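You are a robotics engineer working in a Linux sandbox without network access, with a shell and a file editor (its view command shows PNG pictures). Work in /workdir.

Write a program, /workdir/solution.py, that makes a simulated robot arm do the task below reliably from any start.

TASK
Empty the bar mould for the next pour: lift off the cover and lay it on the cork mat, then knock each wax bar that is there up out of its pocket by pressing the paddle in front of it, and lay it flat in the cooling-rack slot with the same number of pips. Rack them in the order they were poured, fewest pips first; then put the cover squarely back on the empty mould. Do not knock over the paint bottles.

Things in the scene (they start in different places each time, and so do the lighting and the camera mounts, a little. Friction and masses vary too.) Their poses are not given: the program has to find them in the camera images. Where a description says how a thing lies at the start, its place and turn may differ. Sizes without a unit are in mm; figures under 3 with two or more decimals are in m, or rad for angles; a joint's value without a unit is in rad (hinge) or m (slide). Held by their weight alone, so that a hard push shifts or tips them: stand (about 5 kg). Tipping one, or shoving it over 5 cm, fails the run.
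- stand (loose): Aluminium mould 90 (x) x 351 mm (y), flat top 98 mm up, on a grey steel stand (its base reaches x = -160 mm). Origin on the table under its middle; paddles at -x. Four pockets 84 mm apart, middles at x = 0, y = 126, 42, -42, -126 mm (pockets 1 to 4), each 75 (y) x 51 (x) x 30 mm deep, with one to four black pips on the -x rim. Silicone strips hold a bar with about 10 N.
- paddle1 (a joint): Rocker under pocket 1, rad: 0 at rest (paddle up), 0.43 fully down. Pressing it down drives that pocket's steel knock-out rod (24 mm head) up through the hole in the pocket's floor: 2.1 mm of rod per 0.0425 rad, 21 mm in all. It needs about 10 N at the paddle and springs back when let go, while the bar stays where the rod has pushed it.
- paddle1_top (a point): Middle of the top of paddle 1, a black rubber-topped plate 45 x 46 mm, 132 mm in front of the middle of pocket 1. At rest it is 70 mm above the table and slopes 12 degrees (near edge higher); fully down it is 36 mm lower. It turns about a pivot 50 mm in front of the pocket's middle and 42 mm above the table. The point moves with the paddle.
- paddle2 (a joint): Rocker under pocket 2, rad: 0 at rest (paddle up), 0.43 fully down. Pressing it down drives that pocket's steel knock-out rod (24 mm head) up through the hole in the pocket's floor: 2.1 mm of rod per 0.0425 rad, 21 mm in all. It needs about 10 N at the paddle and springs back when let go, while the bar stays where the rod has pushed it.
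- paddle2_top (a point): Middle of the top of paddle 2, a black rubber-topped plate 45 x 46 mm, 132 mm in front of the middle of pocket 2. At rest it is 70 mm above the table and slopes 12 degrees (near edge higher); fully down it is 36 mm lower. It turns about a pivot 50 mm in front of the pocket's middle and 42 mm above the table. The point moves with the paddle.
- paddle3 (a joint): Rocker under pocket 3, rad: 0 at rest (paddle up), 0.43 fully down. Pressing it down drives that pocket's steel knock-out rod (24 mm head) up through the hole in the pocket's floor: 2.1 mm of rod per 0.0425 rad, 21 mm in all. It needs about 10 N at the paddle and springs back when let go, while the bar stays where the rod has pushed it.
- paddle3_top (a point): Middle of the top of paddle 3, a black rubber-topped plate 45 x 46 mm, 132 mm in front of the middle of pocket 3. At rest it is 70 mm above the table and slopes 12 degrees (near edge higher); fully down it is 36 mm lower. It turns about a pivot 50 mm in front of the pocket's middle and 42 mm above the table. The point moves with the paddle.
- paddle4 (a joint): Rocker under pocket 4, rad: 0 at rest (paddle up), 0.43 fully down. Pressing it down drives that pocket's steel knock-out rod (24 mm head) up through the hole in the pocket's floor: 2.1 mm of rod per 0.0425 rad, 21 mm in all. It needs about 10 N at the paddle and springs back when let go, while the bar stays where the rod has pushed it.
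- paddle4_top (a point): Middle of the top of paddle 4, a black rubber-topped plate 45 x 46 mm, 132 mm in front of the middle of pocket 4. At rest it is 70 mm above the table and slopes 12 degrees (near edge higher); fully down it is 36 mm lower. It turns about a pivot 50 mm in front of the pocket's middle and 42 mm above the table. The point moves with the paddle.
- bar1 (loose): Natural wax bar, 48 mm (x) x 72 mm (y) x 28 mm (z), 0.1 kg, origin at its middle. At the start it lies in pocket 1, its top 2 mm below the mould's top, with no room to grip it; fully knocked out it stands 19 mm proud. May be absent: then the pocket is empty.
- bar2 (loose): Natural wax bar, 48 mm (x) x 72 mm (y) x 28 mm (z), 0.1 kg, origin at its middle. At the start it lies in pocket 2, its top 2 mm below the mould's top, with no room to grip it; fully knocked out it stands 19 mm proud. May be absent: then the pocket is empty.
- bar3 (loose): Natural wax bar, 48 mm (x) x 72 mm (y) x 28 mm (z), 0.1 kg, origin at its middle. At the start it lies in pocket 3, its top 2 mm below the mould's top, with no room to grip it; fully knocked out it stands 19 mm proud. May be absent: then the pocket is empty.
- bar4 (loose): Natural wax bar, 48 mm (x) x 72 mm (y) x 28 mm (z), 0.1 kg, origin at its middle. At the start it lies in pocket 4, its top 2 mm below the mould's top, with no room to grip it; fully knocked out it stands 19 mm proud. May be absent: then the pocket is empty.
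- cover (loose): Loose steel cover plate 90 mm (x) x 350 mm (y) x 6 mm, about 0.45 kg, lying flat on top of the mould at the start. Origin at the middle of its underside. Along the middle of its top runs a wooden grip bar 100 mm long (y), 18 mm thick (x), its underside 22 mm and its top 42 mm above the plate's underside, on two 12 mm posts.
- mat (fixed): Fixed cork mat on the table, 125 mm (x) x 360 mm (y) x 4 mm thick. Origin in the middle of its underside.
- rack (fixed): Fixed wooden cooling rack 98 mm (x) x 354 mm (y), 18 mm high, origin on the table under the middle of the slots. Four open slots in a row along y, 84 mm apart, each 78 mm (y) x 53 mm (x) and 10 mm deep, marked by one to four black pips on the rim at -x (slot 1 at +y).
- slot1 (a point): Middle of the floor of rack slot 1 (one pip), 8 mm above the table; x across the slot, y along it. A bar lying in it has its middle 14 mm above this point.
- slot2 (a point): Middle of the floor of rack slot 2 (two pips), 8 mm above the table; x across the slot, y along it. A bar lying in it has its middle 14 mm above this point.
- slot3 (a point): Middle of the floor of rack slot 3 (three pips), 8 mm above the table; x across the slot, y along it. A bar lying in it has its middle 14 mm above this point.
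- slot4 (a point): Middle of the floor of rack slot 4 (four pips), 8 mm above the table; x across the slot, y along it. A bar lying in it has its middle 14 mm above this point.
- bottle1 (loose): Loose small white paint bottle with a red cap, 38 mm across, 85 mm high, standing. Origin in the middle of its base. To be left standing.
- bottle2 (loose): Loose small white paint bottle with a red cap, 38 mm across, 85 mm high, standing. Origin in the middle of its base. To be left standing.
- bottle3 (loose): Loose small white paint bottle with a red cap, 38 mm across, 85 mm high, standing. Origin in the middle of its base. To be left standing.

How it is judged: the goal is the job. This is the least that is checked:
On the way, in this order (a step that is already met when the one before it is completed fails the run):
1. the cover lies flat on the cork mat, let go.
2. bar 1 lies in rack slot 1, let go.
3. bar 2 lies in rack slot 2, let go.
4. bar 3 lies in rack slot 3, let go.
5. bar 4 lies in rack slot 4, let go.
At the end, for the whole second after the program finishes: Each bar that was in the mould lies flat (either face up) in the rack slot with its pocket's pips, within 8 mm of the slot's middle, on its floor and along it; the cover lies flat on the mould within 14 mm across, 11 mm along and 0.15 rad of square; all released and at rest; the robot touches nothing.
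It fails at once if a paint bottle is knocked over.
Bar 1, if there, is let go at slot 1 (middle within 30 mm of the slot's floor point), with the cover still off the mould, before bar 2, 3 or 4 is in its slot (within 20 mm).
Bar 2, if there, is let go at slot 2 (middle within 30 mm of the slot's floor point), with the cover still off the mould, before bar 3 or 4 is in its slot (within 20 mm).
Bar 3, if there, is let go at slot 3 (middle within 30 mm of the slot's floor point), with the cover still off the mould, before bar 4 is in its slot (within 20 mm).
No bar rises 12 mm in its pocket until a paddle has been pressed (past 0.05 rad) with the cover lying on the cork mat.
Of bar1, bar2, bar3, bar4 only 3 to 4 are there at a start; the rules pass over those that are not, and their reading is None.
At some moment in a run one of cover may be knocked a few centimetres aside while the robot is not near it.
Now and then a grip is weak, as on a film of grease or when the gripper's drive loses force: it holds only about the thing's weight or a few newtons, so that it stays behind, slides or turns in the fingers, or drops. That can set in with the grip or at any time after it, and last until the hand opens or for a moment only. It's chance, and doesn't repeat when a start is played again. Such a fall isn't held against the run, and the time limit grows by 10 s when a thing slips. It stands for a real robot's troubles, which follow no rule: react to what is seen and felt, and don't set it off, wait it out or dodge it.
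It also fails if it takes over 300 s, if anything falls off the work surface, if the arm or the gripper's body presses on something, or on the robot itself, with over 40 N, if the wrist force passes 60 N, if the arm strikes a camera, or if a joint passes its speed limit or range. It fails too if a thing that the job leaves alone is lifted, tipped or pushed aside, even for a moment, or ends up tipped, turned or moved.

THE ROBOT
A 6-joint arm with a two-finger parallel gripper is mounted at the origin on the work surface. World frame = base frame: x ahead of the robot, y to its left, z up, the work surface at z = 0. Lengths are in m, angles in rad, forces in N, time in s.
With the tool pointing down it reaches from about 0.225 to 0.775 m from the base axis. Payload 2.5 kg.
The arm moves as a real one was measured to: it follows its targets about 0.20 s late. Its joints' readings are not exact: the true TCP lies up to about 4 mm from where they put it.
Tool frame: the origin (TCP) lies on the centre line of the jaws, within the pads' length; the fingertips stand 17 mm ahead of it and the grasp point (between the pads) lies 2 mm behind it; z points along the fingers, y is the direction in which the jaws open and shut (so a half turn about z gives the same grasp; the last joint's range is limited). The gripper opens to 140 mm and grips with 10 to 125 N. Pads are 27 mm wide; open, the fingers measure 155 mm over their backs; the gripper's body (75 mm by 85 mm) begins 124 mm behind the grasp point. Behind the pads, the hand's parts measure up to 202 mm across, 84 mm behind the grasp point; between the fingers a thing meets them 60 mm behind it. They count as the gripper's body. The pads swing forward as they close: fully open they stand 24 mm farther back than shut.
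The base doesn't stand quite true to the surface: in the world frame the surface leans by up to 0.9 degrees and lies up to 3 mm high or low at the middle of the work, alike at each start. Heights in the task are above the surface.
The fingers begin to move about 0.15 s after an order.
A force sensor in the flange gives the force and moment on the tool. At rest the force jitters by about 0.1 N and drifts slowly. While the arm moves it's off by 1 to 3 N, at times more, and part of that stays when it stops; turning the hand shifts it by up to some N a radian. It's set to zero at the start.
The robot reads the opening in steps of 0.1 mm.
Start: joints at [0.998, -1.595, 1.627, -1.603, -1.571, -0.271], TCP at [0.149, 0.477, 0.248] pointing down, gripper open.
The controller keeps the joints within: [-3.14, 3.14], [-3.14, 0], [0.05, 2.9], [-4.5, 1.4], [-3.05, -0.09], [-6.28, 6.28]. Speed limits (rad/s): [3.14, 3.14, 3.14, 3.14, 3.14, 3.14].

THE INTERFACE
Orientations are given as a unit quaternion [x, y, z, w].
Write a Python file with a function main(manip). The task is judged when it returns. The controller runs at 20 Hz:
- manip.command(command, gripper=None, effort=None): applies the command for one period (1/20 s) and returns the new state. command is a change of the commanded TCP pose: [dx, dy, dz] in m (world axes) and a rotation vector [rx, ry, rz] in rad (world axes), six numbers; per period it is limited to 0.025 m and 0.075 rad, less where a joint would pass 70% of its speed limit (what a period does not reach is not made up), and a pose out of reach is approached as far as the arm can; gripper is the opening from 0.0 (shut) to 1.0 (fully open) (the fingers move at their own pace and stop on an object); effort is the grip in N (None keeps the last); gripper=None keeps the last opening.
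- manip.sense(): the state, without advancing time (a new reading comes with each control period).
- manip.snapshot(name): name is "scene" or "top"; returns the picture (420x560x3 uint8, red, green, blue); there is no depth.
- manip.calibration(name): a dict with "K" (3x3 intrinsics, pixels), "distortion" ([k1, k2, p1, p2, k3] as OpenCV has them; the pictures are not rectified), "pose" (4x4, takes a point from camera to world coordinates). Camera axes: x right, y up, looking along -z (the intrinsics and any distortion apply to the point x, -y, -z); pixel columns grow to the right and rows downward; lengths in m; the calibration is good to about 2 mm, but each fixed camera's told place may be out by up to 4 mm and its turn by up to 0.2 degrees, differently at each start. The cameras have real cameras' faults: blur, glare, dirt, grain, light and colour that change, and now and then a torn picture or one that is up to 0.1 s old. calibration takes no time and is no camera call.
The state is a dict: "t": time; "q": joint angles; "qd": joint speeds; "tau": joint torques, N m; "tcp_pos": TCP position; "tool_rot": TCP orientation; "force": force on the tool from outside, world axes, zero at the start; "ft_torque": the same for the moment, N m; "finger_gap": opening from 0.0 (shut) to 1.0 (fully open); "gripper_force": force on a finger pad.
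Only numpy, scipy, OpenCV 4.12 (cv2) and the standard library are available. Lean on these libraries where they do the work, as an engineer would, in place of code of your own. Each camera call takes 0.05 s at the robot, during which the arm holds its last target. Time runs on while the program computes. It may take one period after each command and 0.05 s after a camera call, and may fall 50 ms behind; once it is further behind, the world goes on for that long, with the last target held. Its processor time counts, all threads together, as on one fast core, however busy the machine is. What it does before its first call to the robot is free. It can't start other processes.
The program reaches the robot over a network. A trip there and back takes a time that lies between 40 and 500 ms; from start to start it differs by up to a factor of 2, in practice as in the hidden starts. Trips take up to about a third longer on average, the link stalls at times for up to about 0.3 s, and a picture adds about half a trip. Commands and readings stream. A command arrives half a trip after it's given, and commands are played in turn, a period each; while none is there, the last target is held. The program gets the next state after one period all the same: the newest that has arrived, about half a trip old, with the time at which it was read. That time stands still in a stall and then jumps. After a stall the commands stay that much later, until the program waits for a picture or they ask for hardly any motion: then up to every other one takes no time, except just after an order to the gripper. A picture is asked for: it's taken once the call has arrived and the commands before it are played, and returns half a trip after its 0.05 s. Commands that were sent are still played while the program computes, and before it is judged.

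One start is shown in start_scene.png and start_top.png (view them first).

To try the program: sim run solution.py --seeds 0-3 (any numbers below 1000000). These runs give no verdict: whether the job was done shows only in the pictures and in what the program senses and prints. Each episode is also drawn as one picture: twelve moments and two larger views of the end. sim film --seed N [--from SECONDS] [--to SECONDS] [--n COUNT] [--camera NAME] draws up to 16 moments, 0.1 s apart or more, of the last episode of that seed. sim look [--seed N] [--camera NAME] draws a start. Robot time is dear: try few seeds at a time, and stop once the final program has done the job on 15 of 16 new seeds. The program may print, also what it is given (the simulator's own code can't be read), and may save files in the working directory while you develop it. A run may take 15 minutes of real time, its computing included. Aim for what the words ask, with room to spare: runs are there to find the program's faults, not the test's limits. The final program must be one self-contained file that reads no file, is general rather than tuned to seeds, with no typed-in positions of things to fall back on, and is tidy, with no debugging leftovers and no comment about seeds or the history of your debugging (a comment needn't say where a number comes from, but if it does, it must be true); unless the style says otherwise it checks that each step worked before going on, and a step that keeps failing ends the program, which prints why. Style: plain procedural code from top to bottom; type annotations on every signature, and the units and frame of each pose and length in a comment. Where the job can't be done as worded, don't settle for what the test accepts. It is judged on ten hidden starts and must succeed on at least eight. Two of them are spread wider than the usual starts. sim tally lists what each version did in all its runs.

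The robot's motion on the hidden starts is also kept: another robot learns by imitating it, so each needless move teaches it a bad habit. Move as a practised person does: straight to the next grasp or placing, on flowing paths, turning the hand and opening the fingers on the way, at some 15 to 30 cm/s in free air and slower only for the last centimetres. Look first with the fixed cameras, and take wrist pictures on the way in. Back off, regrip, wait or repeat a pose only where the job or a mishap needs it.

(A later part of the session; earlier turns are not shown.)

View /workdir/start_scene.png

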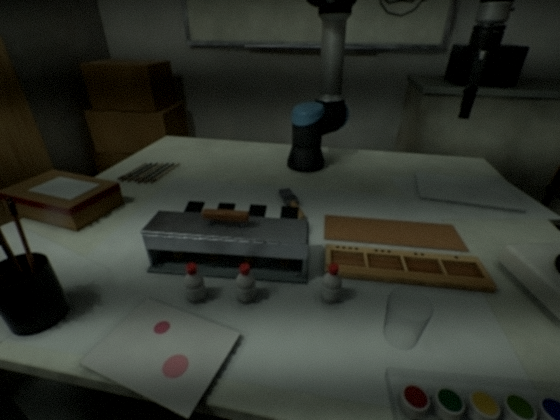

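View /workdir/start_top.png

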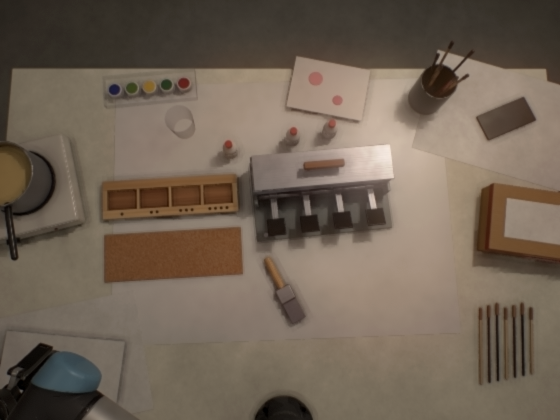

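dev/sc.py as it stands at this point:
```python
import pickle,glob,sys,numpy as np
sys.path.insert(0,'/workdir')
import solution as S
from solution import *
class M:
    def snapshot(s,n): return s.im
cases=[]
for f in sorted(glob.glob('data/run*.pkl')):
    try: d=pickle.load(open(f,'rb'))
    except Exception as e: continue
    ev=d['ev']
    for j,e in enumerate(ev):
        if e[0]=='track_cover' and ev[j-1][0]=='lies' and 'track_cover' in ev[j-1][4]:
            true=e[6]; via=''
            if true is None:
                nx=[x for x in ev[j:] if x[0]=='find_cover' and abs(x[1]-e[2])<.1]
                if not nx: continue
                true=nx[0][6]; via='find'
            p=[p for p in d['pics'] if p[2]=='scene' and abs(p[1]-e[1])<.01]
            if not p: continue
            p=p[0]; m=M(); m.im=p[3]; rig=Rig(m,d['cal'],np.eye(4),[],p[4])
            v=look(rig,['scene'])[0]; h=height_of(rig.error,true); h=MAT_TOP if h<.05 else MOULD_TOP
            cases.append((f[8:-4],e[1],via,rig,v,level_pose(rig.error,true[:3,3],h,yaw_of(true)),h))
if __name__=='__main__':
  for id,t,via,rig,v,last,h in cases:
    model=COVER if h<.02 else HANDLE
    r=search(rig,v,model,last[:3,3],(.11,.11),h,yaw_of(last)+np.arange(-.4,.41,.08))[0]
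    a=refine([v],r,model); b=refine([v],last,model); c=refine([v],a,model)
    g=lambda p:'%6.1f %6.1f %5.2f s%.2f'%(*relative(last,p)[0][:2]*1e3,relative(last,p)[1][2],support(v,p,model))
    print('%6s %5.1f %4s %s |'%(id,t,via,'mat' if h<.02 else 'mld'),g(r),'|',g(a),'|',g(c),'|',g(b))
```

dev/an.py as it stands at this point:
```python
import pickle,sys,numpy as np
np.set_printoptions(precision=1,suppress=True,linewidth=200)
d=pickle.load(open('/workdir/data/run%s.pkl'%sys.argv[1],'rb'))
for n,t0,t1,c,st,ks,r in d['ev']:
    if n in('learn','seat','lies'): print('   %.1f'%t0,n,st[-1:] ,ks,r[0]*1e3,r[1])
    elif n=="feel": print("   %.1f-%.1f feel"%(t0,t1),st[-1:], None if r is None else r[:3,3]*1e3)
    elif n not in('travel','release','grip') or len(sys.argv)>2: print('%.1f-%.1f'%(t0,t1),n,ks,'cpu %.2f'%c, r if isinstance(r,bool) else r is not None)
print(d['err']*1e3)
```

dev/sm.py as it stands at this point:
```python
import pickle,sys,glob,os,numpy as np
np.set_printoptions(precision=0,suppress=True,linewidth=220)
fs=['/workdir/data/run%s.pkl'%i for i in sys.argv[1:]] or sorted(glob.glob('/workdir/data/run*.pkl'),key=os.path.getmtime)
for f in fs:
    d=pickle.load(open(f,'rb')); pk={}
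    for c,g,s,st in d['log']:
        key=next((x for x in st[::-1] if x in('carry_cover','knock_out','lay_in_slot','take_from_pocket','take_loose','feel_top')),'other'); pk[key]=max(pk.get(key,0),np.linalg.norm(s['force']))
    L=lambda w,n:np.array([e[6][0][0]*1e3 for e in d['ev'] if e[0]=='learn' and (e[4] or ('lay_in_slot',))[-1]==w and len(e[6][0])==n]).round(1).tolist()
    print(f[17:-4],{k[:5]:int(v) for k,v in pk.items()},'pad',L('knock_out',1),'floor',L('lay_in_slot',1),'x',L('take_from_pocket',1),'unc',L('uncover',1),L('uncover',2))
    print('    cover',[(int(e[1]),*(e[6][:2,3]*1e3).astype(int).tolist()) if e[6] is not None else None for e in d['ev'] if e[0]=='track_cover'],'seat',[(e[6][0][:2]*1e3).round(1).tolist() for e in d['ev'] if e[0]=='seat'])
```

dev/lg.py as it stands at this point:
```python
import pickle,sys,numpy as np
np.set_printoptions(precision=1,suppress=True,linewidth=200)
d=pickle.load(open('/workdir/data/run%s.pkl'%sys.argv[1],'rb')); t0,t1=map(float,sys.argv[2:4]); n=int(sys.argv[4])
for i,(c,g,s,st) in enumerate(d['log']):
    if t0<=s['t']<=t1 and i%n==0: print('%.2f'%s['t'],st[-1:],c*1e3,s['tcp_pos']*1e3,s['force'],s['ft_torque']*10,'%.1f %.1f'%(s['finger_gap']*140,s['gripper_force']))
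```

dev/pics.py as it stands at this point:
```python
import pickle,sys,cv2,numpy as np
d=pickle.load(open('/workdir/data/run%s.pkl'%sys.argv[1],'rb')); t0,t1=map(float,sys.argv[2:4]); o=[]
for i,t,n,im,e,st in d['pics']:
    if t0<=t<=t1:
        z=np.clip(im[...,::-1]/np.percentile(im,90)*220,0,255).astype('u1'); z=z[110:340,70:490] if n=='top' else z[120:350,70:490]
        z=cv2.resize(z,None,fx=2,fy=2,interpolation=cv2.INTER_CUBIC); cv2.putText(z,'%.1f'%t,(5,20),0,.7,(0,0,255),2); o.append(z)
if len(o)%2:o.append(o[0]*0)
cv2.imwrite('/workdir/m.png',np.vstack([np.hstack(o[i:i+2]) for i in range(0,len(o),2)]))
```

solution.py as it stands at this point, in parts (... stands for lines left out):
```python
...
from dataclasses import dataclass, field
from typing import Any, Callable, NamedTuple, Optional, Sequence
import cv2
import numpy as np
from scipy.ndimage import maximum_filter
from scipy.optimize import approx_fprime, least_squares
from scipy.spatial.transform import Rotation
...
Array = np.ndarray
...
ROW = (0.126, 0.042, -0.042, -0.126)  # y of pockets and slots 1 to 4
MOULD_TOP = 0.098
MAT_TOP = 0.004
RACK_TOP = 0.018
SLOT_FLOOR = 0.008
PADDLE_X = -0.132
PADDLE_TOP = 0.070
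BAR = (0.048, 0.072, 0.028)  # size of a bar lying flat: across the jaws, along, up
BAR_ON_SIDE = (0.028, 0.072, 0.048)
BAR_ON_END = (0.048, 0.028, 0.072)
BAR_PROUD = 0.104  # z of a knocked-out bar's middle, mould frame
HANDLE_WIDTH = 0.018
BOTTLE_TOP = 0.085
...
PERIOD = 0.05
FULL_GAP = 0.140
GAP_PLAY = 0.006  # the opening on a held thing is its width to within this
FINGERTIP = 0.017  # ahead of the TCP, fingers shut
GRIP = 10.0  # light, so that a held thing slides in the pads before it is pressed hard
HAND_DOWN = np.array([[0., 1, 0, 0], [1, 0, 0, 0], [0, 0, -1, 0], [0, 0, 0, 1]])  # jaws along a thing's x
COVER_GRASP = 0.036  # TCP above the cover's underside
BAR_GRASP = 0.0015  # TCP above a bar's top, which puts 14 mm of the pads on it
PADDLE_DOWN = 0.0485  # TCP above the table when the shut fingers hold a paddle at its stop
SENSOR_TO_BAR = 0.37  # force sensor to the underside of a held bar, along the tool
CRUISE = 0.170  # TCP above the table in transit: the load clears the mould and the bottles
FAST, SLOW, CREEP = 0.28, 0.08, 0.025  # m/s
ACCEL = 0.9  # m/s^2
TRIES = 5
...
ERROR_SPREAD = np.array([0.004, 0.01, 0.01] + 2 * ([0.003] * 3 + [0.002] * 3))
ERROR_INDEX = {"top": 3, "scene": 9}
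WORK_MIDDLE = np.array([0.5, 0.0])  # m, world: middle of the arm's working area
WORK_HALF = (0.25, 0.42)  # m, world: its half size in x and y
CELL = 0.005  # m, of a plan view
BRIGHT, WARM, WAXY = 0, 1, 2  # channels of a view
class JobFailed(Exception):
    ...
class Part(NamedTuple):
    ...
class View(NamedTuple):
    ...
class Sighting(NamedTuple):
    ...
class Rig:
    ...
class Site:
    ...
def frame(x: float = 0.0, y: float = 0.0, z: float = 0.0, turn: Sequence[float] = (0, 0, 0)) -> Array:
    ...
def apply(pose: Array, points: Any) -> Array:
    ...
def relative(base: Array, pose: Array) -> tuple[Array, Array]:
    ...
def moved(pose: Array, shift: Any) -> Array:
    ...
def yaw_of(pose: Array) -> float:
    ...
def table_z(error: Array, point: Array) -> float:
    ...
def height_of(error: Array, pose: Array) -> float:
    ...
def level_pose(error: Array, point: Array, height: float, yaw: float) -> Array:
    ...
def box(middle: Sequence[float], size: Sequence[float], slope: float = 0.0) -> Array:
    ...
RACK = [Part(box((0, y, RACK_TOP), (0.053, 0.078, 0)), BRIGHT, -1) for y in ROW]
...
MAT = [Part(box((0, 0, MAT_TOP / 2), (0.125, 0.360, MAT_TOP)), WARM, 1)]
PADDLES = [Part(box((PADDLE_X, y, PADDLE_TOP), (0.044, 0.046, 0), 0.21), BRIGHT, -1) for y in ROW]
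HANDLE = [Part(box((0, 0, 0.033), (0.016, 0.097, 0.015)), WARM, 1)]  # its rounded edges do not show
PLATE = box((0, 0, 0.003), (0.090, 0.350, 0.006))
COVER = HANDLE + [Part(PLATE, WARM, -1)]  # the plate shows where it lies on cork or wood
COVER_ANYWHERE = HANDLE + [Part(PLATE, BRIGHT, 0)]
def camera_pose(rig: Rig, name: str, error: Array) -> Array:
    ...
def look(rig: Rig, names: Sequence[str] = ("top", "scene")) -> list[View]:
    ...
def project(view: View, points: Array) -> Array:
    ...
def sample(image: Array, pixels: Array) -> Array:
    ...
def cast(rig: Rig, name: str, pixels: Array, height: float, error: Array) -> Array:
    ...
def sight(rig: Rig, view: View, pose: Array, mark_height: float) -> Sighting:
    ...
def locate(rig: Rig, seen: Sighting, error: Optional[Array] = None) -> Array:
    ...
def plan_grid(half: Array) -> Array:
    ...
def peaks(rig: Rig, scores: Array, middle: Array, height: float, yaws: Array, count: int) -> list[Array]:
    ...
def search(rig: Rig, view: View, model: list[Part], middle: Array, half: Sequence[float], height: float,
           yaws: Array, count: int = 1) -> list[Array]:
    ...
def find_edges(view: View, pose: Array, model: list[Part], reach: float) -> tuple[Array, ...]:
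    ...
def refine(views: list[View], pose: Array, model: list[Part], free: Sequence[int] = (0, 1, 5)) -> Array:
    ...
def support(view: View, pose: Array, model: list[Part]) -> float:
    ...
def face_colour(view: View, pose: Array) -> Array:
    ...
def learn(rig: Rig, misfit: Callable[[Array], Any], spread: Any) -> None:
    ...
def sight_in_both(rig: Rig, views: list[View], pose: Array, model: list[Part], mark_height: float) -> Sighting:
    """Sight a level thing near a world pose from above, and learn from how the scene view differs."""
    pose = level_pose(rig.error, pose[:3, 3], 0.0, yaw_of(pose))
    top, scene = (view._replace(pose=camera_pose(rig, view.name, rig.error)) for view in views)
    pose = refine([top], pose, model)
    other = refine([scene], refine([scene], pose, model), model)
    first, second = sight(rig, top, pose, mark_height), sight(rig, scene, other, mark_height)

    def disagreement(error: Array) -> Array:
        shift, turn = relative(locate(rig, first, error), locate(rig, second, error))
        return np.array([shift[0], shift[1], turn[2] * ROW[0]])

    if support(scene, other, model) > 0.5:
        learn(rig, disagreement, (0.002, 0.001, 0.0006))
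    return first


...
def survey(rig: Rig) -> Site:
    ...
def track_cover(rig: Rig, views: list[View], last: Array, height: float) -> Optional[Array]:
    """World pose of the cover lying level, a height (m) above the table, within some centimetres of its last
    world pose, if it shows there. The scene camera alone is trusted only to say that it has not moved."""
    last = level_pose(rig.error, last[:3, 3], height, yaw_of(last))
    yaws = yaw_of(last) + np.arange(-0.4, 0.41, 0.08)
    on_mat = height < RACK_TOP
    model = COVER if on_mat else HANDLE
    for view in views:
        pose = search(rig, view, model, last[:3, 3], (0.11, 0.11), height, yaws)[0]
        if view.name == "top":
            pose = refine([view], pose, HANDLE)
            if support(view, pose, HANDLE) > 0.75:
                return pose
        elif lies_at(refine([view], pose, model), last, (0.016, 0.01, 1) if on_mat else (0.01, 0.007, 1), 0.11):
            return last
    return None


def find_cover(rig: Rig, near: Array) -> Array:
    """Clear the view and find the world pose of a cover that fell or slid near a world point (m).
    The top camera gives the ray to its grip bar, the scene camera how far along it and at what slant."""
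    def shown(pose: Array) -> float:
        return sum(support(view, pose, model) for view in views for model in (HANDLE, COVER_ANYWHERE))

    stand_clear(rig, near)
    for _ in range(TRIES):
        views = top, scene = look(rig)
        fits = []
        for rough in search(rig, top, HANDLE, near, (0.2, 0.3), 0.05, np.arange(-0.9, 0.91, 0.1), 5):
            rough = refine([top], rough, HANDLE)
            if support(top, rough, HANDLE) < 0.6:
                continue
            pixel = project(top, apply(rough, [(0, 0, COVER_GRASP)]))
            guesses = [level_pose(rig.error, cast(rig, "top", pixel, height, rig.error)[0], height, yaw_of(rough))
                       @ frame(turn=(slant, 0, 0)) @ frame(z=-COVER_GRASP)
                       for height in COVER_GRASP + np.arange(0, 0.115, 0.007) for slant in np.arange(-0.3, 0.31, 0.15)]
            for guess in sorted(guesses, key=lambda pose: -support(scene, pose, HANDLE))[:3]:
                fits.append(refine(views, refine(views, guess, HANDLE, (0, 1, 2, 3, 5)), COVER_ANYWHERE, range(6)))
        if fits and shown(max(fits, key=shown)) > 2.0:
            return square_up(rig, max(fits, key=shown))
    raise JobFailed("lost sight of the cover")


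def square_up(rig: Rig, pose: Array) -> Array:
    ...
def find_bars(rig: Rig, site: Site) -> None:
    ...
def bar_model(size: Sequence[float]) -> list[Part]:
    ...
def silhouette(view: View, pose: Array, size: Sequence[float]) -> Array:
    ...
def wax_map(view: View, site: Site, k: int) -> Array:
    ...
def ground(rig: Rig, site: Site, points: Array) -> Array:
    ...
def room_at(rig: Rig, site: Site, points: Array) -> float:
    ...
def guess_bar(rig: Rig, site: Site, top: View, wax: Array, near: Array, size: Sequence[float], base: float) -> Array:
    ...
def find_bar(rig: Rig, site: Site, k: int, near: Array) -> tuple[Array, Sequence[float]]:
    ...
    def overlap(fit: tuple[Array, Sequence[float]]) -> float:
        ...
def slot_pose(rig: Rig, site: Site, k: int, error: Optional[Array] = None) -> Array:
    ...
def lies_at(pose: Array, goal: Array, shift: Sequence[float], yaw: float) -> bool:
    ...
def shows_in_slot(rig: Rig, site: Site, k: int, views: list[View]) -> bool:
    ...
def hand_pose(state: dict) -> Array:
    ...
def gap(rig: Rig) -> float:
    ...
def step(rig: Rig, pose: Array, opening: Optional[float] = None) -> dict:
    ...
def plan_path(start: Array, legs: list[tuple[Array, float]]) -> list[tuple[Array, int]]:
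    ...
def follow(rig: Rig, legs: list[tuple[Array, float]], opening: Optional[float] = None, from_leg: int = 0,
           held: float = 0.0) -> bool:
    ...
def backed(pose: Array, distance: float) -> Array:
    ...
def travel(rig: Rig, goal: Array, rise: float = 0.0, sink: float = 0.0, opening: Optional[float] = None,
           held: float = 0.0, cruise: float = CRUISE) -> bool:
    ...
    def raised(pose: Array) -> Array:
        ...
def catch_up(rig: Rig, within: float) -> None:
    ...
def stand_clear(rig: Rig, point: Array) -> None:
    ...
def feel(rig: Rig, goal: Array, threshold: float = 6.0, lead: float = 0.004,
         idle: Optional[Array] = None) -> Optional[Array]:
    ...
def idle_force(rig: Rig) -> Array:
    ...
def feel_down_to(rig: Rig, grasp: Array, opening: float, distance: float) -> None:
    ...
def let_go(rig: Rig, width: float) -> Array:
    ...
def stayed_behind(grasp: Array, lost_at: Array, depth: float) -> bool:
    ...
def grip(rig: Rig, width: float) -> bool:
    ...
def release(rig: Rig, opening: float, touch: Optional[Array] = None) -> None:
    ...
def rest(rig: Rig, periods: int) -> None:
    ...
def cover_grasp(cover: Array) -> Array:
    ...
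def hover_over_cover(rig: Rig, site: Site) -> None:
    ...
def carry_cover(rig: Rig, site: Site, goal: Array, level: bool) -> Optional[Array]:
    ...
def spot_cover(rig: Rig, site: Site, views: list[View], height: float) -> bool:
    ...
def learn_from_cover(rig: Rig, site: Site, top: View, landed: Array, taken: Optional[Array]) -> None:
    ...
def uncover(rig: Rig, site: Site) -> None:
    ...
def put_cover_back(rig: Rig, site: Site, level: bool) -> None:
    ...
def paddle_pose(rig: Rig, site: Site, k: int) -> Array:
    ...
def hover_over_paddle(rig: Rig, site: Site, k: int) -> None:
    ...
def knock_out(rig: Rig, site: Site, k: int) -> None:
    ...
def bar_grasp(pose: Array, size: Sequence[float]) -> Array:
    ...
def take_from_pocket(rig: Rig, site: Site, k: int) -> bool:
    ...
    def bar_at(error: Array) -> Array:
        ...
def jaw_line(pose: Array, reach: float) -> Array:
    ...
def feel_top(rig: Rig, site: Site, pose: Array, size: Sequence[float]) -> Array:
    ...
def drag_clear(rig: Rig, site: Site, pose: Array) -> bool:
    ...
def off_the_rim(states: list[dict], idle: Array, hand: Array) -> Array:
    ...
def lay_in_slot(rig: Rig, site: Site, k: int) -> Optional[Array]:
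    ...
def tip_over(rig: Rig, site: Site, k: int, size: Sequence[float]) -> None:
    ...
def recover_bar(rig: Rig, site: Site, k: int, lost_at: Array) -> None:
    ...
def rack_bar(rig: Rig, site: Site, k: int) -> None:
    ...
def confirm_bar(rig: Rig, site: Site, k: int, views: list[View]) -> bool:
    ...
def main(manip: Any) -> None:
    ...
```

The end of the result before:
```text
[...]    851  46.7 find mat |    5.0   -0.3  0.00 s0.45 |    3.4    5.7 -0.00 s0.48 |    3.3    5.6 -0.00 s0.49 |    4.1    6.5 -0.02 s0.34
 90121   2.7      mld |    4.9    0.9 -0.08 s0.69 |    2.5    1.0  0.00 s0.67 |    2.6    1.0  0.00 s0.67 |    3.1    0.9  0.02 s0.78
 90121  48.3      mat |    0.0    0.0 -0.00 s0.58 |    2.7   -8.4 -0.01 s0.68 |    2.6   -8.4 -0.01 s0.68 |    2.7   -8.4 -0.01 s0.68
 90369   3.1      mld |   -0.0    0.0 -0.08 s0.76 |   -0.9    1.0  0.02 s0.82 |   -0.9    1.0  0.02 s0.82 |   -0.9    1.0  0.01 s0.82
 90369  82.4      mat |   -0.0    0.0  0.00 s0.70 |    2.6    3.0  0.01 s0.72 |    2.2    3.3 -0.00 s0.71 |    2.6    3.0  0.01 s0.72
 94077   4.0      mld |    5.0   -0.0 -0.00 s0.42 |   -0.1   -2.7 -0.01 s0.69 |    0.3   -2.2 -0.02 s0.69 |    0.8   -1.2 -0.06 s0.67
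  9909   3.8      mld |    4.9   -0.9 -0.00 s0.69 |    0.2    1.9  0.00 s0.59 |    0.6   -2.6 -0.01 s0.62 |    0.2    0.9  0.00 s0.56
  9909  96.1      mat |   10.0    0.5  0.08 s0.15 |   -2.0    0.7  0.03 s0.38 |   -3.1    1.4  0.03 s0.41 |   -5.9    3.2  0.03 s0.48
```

```bash
cd /workdir && cat > dev/tear.py <<'E'
import pickle,glob,cv2,numpy as np
for f in sorted(glob.glob('data/run*.pkl')):
    d=pickle.load(open(f,'rb')); out=[]
    for n in('top','scene'):
        P=[(p[1],cv2.GaussianBlur(cv2.cvtColor(p[3],cv2.COLOR_RGB2GRAY).astype('f4'),(0,0),1)) for p in d['pics'] if p[2]==n]
        G=[cv2.Sobel(g/g.mean(),-1,1,0) for t,g in P]; ref=np.median(G,0)
        for (t,_),g in zip(P,G):
            c=np.array([cv2.blur((np.roll(g,-s,1)*ref).sum(1)[:,None],(1,5))[:,0] for s in range(-20,21)])
            s=c.argmax(0)-20; bad=np.flatnonzero((abs(s)>=2)&(c.max(0)>1.3*c[20]))
            if len(bad)>12: out.append((n,round(t,1),int(bad[0]),int(bad[-1]),len(bad),int(np.median(s[bad]))))
    print(f[8:-4],len(d['pics']),out)
E
python dev/tear.py; python - <<'E'
import pickle,cv2,numpy as np
o=[]
for r,ts in(('23095',(0,4.0,7.1,53.7,56.1,63.9)),('52315',(58.8,61.5))):
  d=pickle.load(open('/workdir/data/run%s.pkl'%r,'rb'))
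  for i,t,n,im,e,st in d['pics']:
    if n=='scene' and min(abs(t-x) for x in ts)<.06:
        z=np.clip(im[...,::-1]/np.percentile(im,90)*230,0,255).astype('u1')[150:290,80:460]; z=cv2.resize(z,None,fx=2.4,fy=2.4,interpolation=cv2.INTER_CUBIC); cv2.putText(z,'%.1f'%t,(5,20),0,.7,(0,0,255),2); o.append(z)
if len(o)%2:o.append(o[0]*0)
cv2.imwrite('/workdir/m.png',np.vstack([np.hstack(o[i:i+2]) for i in range(0,len(o),2)]))
E
```

View /workdir/m.png

```text
16721 16 []
17030 27 [('top', 20.3, 273, 305, 26, 5), ('top', 44.7, 275, 305, 26, 4), ('top', 120.5, 271, 292, 22, -12), ('scene', 2.9, 80, 125, 27, 3)]
20395 20 []
23095 18 []
24639 13 [('top', 47.1, 273, 389, 29, 15)]
26672 33 [('scene', 0, 0, 12, 13, -11), ('scene', 75.7, 0, 40, 35, 11)]
30224 15 [('top', 51.2, 28, 419, 20, 14)]
49593 27 []
52315 17 []
52961 13 []
71667 22 [('top', 94.3, 277, 305, 29, 13)]
73064 15 [('top', 50.9, 286, 419, 32, -6)]
76141 13 []
851 15 [('top', 11.4, 268, 417, 24, 9)]
90121 13 [('scene', 2.7, 29, 94, 16, -20)]
90369 24 []
94077 16 [('scene', 9.7, 54, 132, 49, 20), ('scene', 61.3, 87, 135, 42, 15)]
9909 21 [('top', 36.5, 282, 296, 15, 11), ('top', 51.7, 275, 291, 17, 14), ('scene', 17.2, 61, 74, 14, 7), ('scene', 96.1, 46, 61, 16, 11)]
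```

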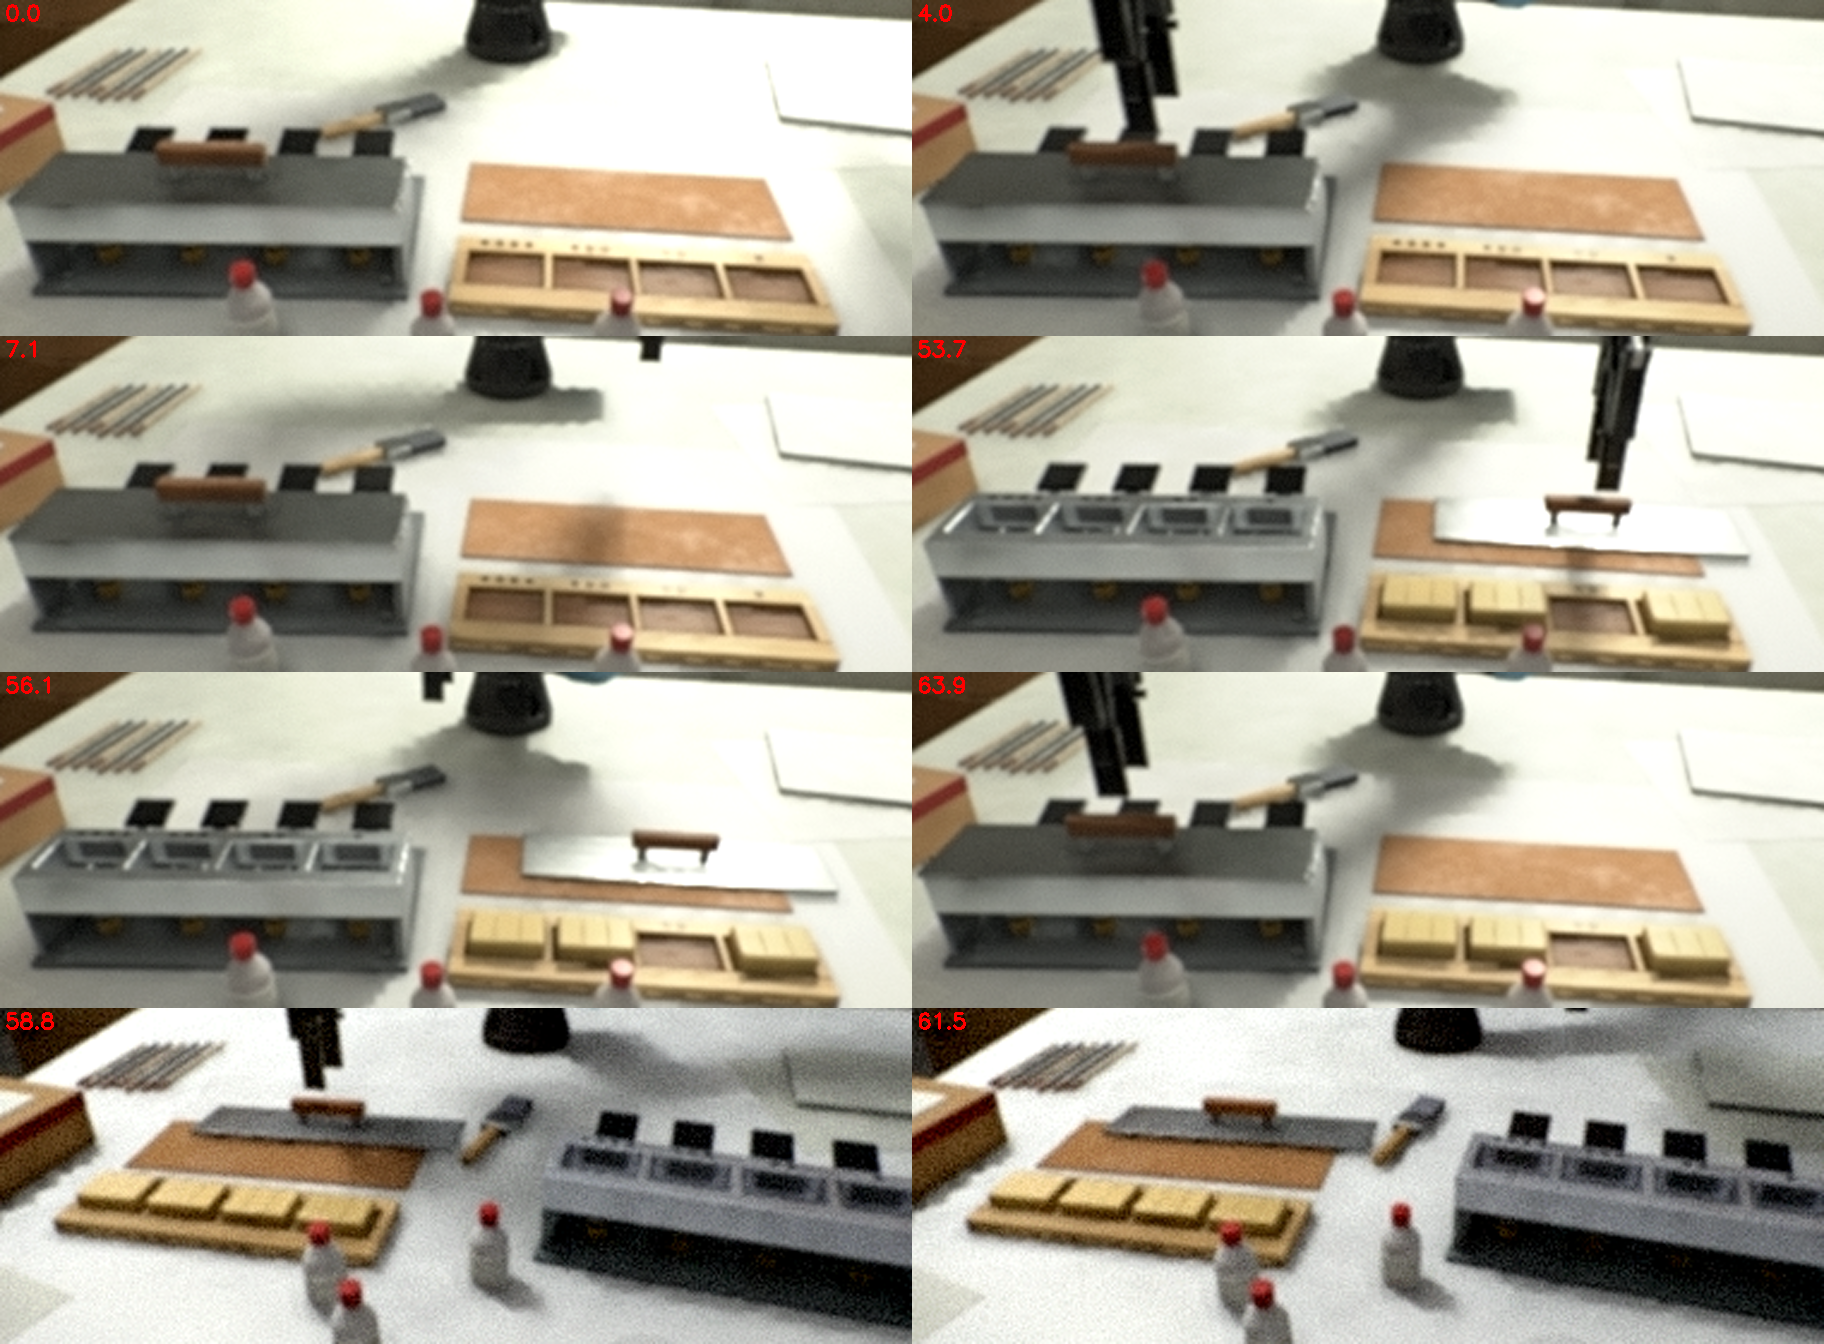

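```bash
cd /workdir && cat > dev/sc2.py <<'E'
from sc import *
o=[]
for id,t,via,rig,v,last,h in cases:
    if id in('23095','52315'):
        model=COVER if h<.02 else HANDLE
        r=search(rig,v,model,last[:3,3],(.11,.11),h,yaw_of(last)+np.arange(-.4,.41,.08))[0]; a=refine([v],r,model)
        c=project(v,apply(last,[(0,0,.03)]))[0].astype(int); x0,y0=c[0]-75,c[1]-25
        z=np.clip(v.channels[y0:y0+55,x0:x0+150,1]*300+80,0,255).astype('u1'); z=cv2.cvtColor(cv2.resize(z,None,fx=6,fy=6,interpolation=cv2.INTER_CUBIC),8)
        for p,col in((last,(0,255,0)),(a,(0,0,255))):
            for part in model:
                px=(project(v,apply(p,part.corners))-(x0,y0)+.5)*6; cv2.polylines(z,[cv2.convexHull(px.astype('i4'))],1,col,1)
        o.append(z); print(id,t,np.round(rig.error*1e3,1),np.round(last[:3,3]*1e3,1))
cv2.imwrite('m.png',np.vstack([np.hstack(o[i:i+2]) for i in range(0,len(o),2)]))
E
python dev/sc2.py; python dev/an.py 23095 | grep learn
```

View /workdir/m.png

```text
23095 4.0167 [ -0.9   1.1 -11.    0.3   1.    0.1   0.5  -0.2  -0.1  -0.3  -0.9   0.4
   0.2   0.2   0.5] [ 607.9 -201.5   99.4]
23095 53.7333 [-1.2  5.3 -8.9 -2.  -0.9  7.1  0.4  0.1 -2.2 -8.8 -0.5 -6.4  0.9  0.7
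  0.4] [4.166e+02 2.449e+02 2.000e-01]
23095 63.9333 [-1.2  5.3 -8.9 -2.  -0.9  7.1  0.4  0.1 -2.2 -8.8 -0.5 -6.4  0.9  0.7
  0.4] [ 609.8 -206.5   99.2]
52315 2.6417 [ -1.9  -0.3 -13.1   0.8  -0.3   0.1  -0.1  -0.4  -0.3  -0.8   0.3   0.9
   0.5   0.4   0.2] [571.5 255.6  92.7]
52315 58.8167 [ -2.5  -1.9 -12.    1.9  -0.5   2.9  -0.1  -1.   -2.6   0.5  -0.9  -0.2
  -0.2   0.1   0.3] [ 367.2 -221.8    4.4]
52315 69.5583 [ -2.5  -1.9 -12.    1.9  -0.5   2.9  -0.1  -1.   -2.6   0.5  -0.9  -0.2
  -0.2   0.1   0.3] [572.9 258.2  92.2]
   0.0 learn ('survey',) [] [ 6.   1.9 -1.8] True
   0.0 learn ('survey',) [] [ 0.8  0.  -0.9] True
   14.6 learn ('find_bars',) [] [ -3.8 -11.9   0.4] True
   17.1 learn ('uncover',) [] [9.6] True
   17.1 learn ('uncover',) [] [-1.4  1.7] True
   19.7 learn ('knock_out',) [] [0.8] True
   22.1 learn ('take_from_pocket',) [] [2.1] True
   26.8 learn () [] [-0.4] True
   31.8 learn ('knock_out',) [] [-0.9] True
   34.6 learn ('take_from_pocket',) [] [0.5] True
   39.4 learn () [] [-1.] True
   44.2 learn ('knock_out',) [] [-0.7] True
   47.0 learn ('take_from_pocket',) [] [0.5] True
   51.9 learn () [] [-0.9] True
```

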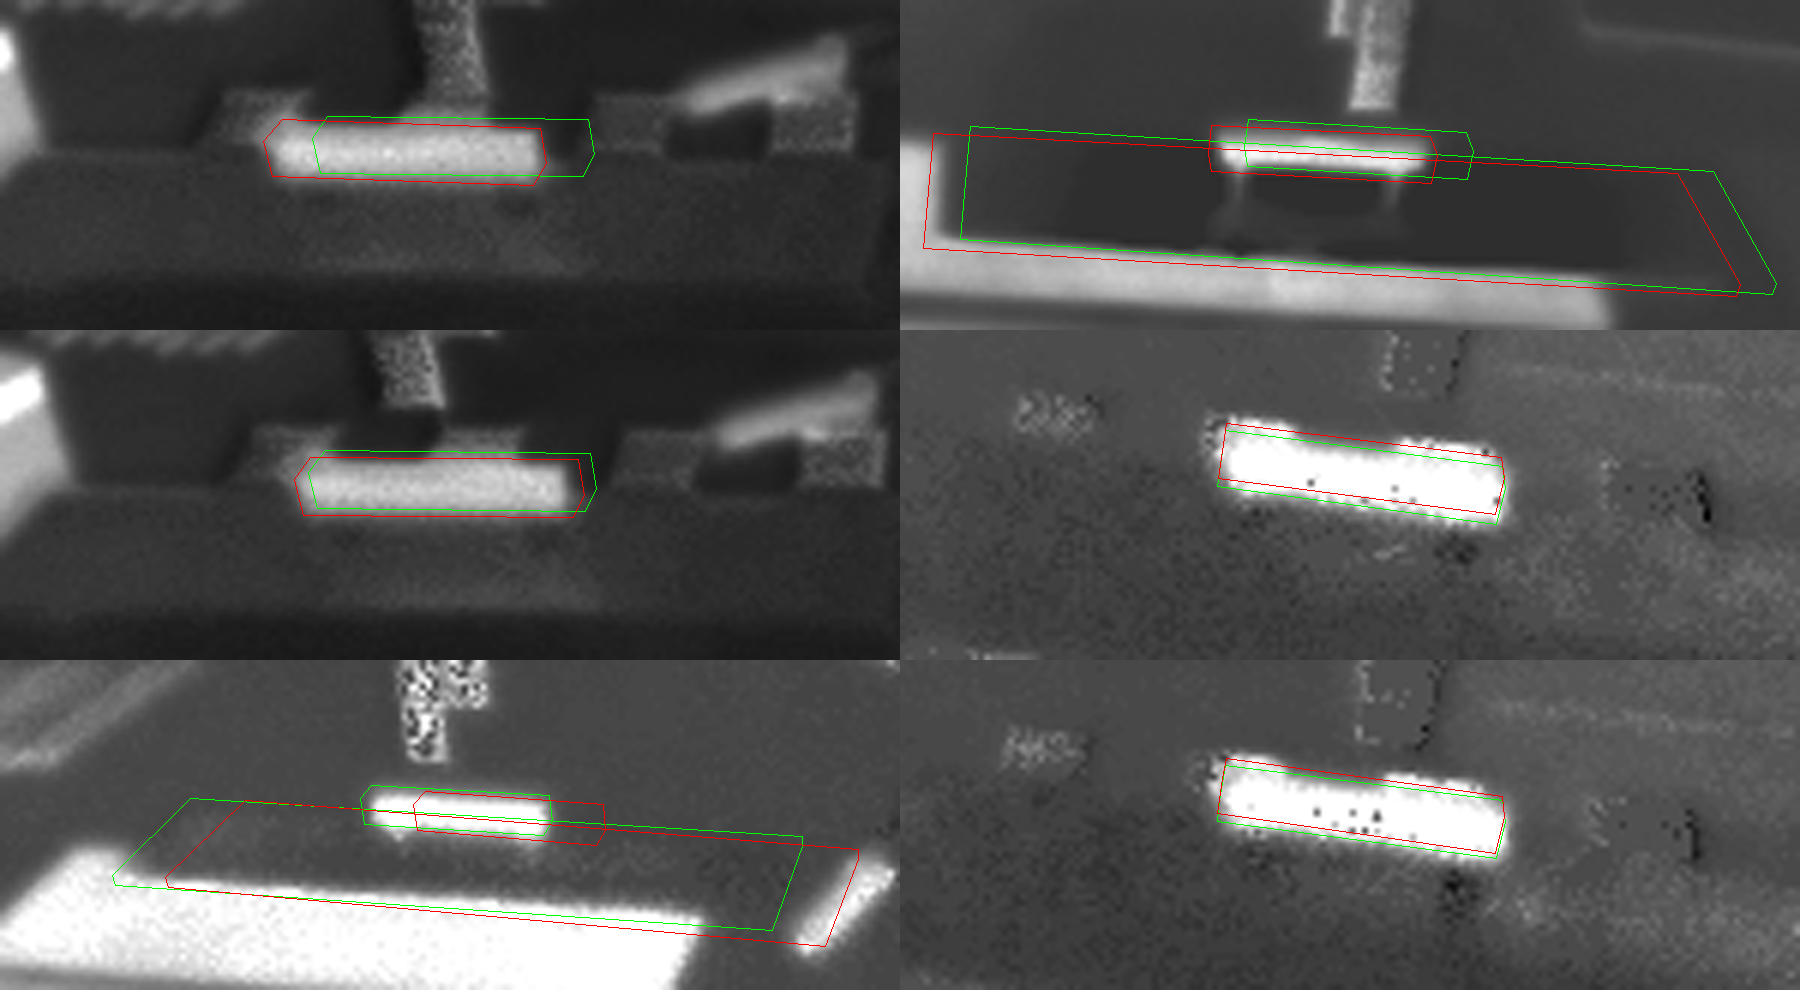

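```bash
cd /workdir && ls data | head -60; cat > dev/sv.py <<'E'
import pickle,glob,sys,numpy as np
sys.path.insert(0,'/workdir')
from solution import *
class M:
    def snapshot(s,n): return s.im[n]
o=[]
for f in sorted(glob.glob('data/run*.pkl')):
    d=pickle.load(open(f,'rb')); m=M(); m.im={p[2]:p[3] for p in d['pics'][:2]}
    rig=Rig(m,d['cal'],np.eye(4),[]); rig.error[2]=-.01
    top,scene=look(rig); s=f[8:-4].rjust(6)
    for model in (RACK,MAT):
        p=refine([top],search(rig,top,model,WORK_MIDDLE,WORK_HALF,0.,np.arange(-.6,.61,.05))[0],model)
        a=refine([scene],refine([scene],p,model),model)
        b=refine([scene],search(rig,scene,model,p[:3,3],(.03,.03),0.,np.array([yaw_of(p)]))[0],model)
        g=lambda q:' | %5.1f %5.1f %5.1f s%.2f'%(*relative(p,q)[0][:2]*1e3,relative(p,q)[1][2]*126,support(scene,q,model))
        s+=g(a)+g(b)+' |'
    print(s)
E
python dev/sv.py
```

```text
cap0.pkl
cap1.pkl
cap10839.pkl
cap16721.pkl
cap2.pkl
cap2066.pkl
cap24639.pkl
cap26672.pkl
cap3.pkl
cap30224.pkl
cap33727.pkl
cap35817.pkl
cap52961.pkl
cap73064.pkl
cap76141.pkl
cap851.pkl
cap90121.pkl
cap90369.pkl
cap94077.pkl
cap9909.pkl
e1_90369.pkl
e1_94077.pkl
run16721.pkl
run17030.pkl
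run20395.pkl
run23095.pkl
run24639.pkl
run26672.pkl
run30224.pkl
run49593.pkl
run52315.pkl
run52961.pkl
run71667.pkl
run73064.pkl
run76141.pkl
run851.pkl
run90121.pkl
run90369.pkl
run94077.pkl
run9909.pkl
 16721 |   8.8  -1.5   0.0 s0.91 |   8.8  -1.5   0.0 s0.91 | |  10.2  -1.9  -0.6 s0.96 |  10.2  -1.9  -0.6 s0.96 |
 17030 |  -3.8   3.6   0.1 s0.95 |  -3.8   3.7   0.1 s0.95 | |  -1.2   3.3   0.5 s0.99 |  -1.2   3.4   0.5 s0.99 |
 20395 |   9.0  -7.7   0.2 s0.99 |   9.0  -7.7   0.2 s0.99 | |  10.9  -7.9   0.3 s0.99 |  10.9  -7.9   0.3 s0.99 |
 23095 |   3.2   1.7  -0.1 s0.73 |   3.2 -12.0  -0.1 s0.91 | |   4.0 -12.1  -0.7 s1.00 |   4.0 -12.1  -0.7 s1.00 |
 24639 |   3.1  -2.6   0.3 s0.96 |   3.1  -2.6   0.3 s0.96 | |   3.5  -2.1   0.0 s1.00 |   3.5  -2.1   0.0 s1.00 |
 26672 |   1.6  -1.2   0.6 s0.95 |   1.6  -1.2   0.6 s0.95 | |   0.7  -1.5   0.7 s0.96 |   0.7  -1.5   0.6 s0.96 |
 30224 |   7.0   3.3  -0.8 s0.85 |   7.0   3.3  -0.8 s0.85 | |   7.2   4.2  -0.4 s0.98 |   7.2   4.2  -0.4 s0.98 |
 49593 |   2.5   1.5  -0.3 s0.97 |   2.5   1.5  -0.3 s0.97 | |   3.7   1.4  -0.1 s1.00 |   3.7   1.4  -0.1 s1.00 |
 52315 |   5.1  -0.0  -1.0 s0.92 |   5.1   0.0  -1.0 s0.92 | |   5.8   0.4  -0.9 s0.99 |   5.8   0.4  -0.9 s0.99 |
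 52961 |  -2.3  -1.8  -0.3 s0.92 |  -2.3  -1.8  -0.3 s0.92 | |  -0.1  -1.3  -1.0 s0.95 |  -0.1  -1.3  -1.0 s0.95 |
 71667 | -11.2  -3.5   0.4 s0.96 | -11.2  -3.5   0.4 s0.96 | | -12.4  -3.6   0.4 s0.97 | -12.4  -3.6   0.4 s0.97 |
 73064 |   5.4  -0.1  -0.3 s0.89 |   5.4  -0.1  -0.3 s0.89 | |   5.6   1.1  -0.2 s0.98 |   5.6   1.0  -0.2 s0.98 |
 76141 |   3.8   3.7   0.3 s0.79 |   3.9   3.7   0.3 s0.78 | |   5.7   3.3   0.2 s0.98 |   5.7   3.3   0.2 s0.98 |
   851 |  -7.5   0.5   0.6 s0.90 |  -7.5   0.5   0.6 s0.90 | |  -5.7   0.1   0.5 s1.00 |  -5.7   0.1   0.5 s1.00 |
 90121 |   4.7  -1.3  -0.1 s0.92 |   4.7  -1.3  -0.1 s0.92 | |   4.0  -1.8  -0.1 s1.00 |   4.0  -1.8  -0.1 s1.00 |
 90369 |   2.9   1.4  -0.5 s0.95 |   2.9   1.4  -0.6 s0.95 | |   3.8   2.7   0.0 s0.99 |   3.8   2.7   0.0 s0.99 |
 94077 |   2.7   3.1  -0.3 s0.97 |   2.7   3.1  -0.3 s0.97 | |   0.9   3.7  -0.2 s0.98 |   0.9   3.7  -0.3 s0.98 |
  9909 |   0.9  -0.7   0.6 s0.94 |   0.8  -0.7   0.5 s0.94 | |   1.7  -1.8   0.2 s1.00 |   1.8  -1.8   0.2 s1.00 |
```

```bash
cd /workdir && python - <<'E'
s=open('solution.py').read()
old="""    other = refine([scene], refine([scene], pose, model), model)
"""
new="""    rough = search(rig, scene, model, pose[:3, 3], (0.03, 0.03), 0.0, np.array([yaw_of(pose)]))[0]
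    other = refine([scene], rough, model)
"""
assert old in s; s=s.replace(old,new)
old=s[s.index("    on_mat = height < RACK_TOP"):s.index("def find_cover")]
new='''    model, play = (COVER, (0.016, 0.01, 1)) if height < RACK_TOP else (HANDLE, (0.01, 0.007, 1))  # mat or mould
    for view in views:
        pose = search(rig, view, model, last[:3, 3], (0.11, 0.11), height, yaws)[0]
        if view.name == "top":
            pose = refine([view], pose, HANDLE)
            if support(view, pose, HANDLE) > 0.75:
                return pose
        elif lies_at(pose, last, play, 0.11) or lies_at(refine([view], pose, model), last, play, 0.11):
            return last
    return None


'''
s=s.replace(old,new)
open('solution.py','w').write(s)
E
cat > dev/sc3.py <<'E'
from sc import *
import solution as S
rng=np.random.default_rng(0); acc=fa=n=0
for id,t,via,rig,v,last,h in cases:
    ok=track_cover(rig,[v],last,h) is not None; acc+=ok
    if not ok: print('alarm',id,t)
    for k in range(12):
        a=rng.uniform(0,6.28); r=rng.uniform(.025,.08); n+=1
        if track_cover(rig,[v],last@frame(r*np.cos(a),r*np.sin(a)),h) is not None: fa+=1; print('missed',id,t,r,a)
print(acc,len(cases),fa,n)
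# survey and bars, replayed
_l=S.learn
def L(rig,mis,sp):
    v=mis(rig.error); e=rig.error; _l(rig,mis,sp); out.append('%s%s'%(np.round(v*1e3,1),'' if e is not rig.error else ' REJ'))
S.learn=L
class Q:
    def snapshot(s,n): return s.im[n]
for f in sorted(glob.glob('data/run*.pkl')):
    d=pickle.load(open(f,'rb')); m=Q(); m.im={p[2]:p[3] for p in d['pics'][:2]}; out=[]
    rig=Rig(m,d['cal'],np.eye(4),[]); site=survey(rig)
    m.im={p[2]:p[3] for p in d['pics'] if 'find_bars' in p[5]}
    if m.im: find_bars(rig,site)
    print(f[8:-4].rjust(6),*out,list(site.bars),np.round(rig.error[:3]*1e3,1),np.round(d['err'][:3]*1e3,1))
E
python dev/sc3.py
```

```text
alarm 23095 4.0167
alarm 23095 53.7333
missed 52315 58.8167 0.031470286639420954 1.2031801516747858
missed 52315 58.8167 0.029132298218003103 1.3631818971329526
37 39 2 468
 16721 [12.6 -1.2 -1.8] [ 1.2 -0.7 -0.7] [-2.8 -0.6  0.4] [0, 1, 2, 3] [ -1.8   3.6 -10.8] [ -1.9   4.  -10.5]
 17030 [-7.4  2.1 -1.4] [ 2.3 -0.4 -0.1] [ 1.7 -3.5 -0.8] [0, 1, 2, 3] [-0.2 -0.2 -8.6] [ -2.5  -0.7 -11. ]
 20395 [13.1 -7.3 -1.7] [ 1.1 -1.3 -0. ] [-1.4 -1.2 -0.1] [0, 1, 3] [-2.2  2.6 -8.9] [-3.6  2.9 -7.8]
 23095 [  5.8 -12.1  -1.8] [ 0.1 -0.8 -0.7] [-3.2  1.2  0.4] [0, 2, 3] [ -0.3   1.5 -10.9] [-1.2  5.3 -8.9]
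 24639 [ 6.1 -3.2 -1.5] [ 0.3  0.3 -0.3] [ 2.4 -1.1  0.8] [0, 1, 2] [-1.3 -1.3 -6.6] [-0.9  2.  -8.4]
 26672 [-2.5 -3.  -1.1] [-0.6 -0.8 -0.2] [-1.2  3.1 -0.5] [0, 1, 2, 3] [ 0.8  0.  -6.1] [-2.7  5.2 -8.8]
 30224 [ 3.   2.3 -2.6] [-0.   0.1 -0.1] [-0.9 -0.7 -2.2] [0, 1, 2, 3] [ -2.    6.1 -14.3] [ -1.5   5.1 -12.9]
 49593 [ 6.8 -0.2 -2.1] [ 1.6  1.2 -0.1] [-1.1  1.7 -0.5] [0, 1, 2, 3] [ -0.9   1.7 -10.6] [ -1.4   2.7 -10.2]
 52315 [ 1.3 -1.3 -2.8] [ 0.9 -0.  -0.1] [-1.4  1.9 -0.1] [0, 1, 2, 3] [ -1.5   0.4 -13.1] [ -2.5  -1.9 -12. ]
 52961 [ 1.2 -2.  -2.2] [ 2.7  0.7 -0.8] [-1.5  1.2 -0.3] [0, 1, 2] [  0.7   2.5 -12.6] [ -1.5   3.  -10.2]
 71667 [-15.2  -4.3  -1.4] [-1.  -1.6 -0.1] [-0.6 -0.6  0.5] [0, 1, 2, 3] [ 3.1 -0.5 -7. ] [-4.7 -3.2 -9.5]
 73064 [ 0.6 -1.6 -2.1] [ 0.2  0.6 -0.3] [-0.9 -2.5 -0.3] [0, 1, 2, 3] [-1.3  1.2 -9.7] [ -2.7  -1.  -10.8]
 76141 [-0.   3.1 -1.8] [ 1.1 -0.8 -0.1] [-3.   1.4  2. ] [1, 2, 3] [-0.6  8.  -5.1] [-2.5  0.2 -9.2]
   851 [-3.5 -0.4 -1.3] [ 2.1 -0.1 -0.4] [0.7 2.6 0.1] [0, 2, 3] [ 1.   2.8 -6.5] [-1.5  3.9 -8.3]
 90121 [ 1.1 -2.3 -1.9] [-0.9 -0.5 -0.2] [-0.2 -0.8 -0.6] [0, 1, 3] [ -1.   -3.5 -10.1] [ -2.6  -2.6 -11.5]
 90369 [-1.1 -0.1 -2.3] [1.  0.7 0.3] [-2.7  0.9 -0.3] [0, 1, 3] [ -0.3   4.5 -10.2] [ -4.5   1.4 -11.8]
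 94077 [ 7.7  2.5 -2.4] [-1.8  0.8 -0.1] [-3.8 -2.4 -1.2] [0, 1, 2, 3] [  0.    0.6 -11.7] [ -4.2   0.7 -11.7]
  9909 [ 4.6 -1.4 -1.3] [ 1.1 -1.1 -0.5] [-0.6 -1.7 -0.4] [0, 1, 2, 3] [-0.3  2.9 -8.3] [-1.9 -0.5 -8.8]
```

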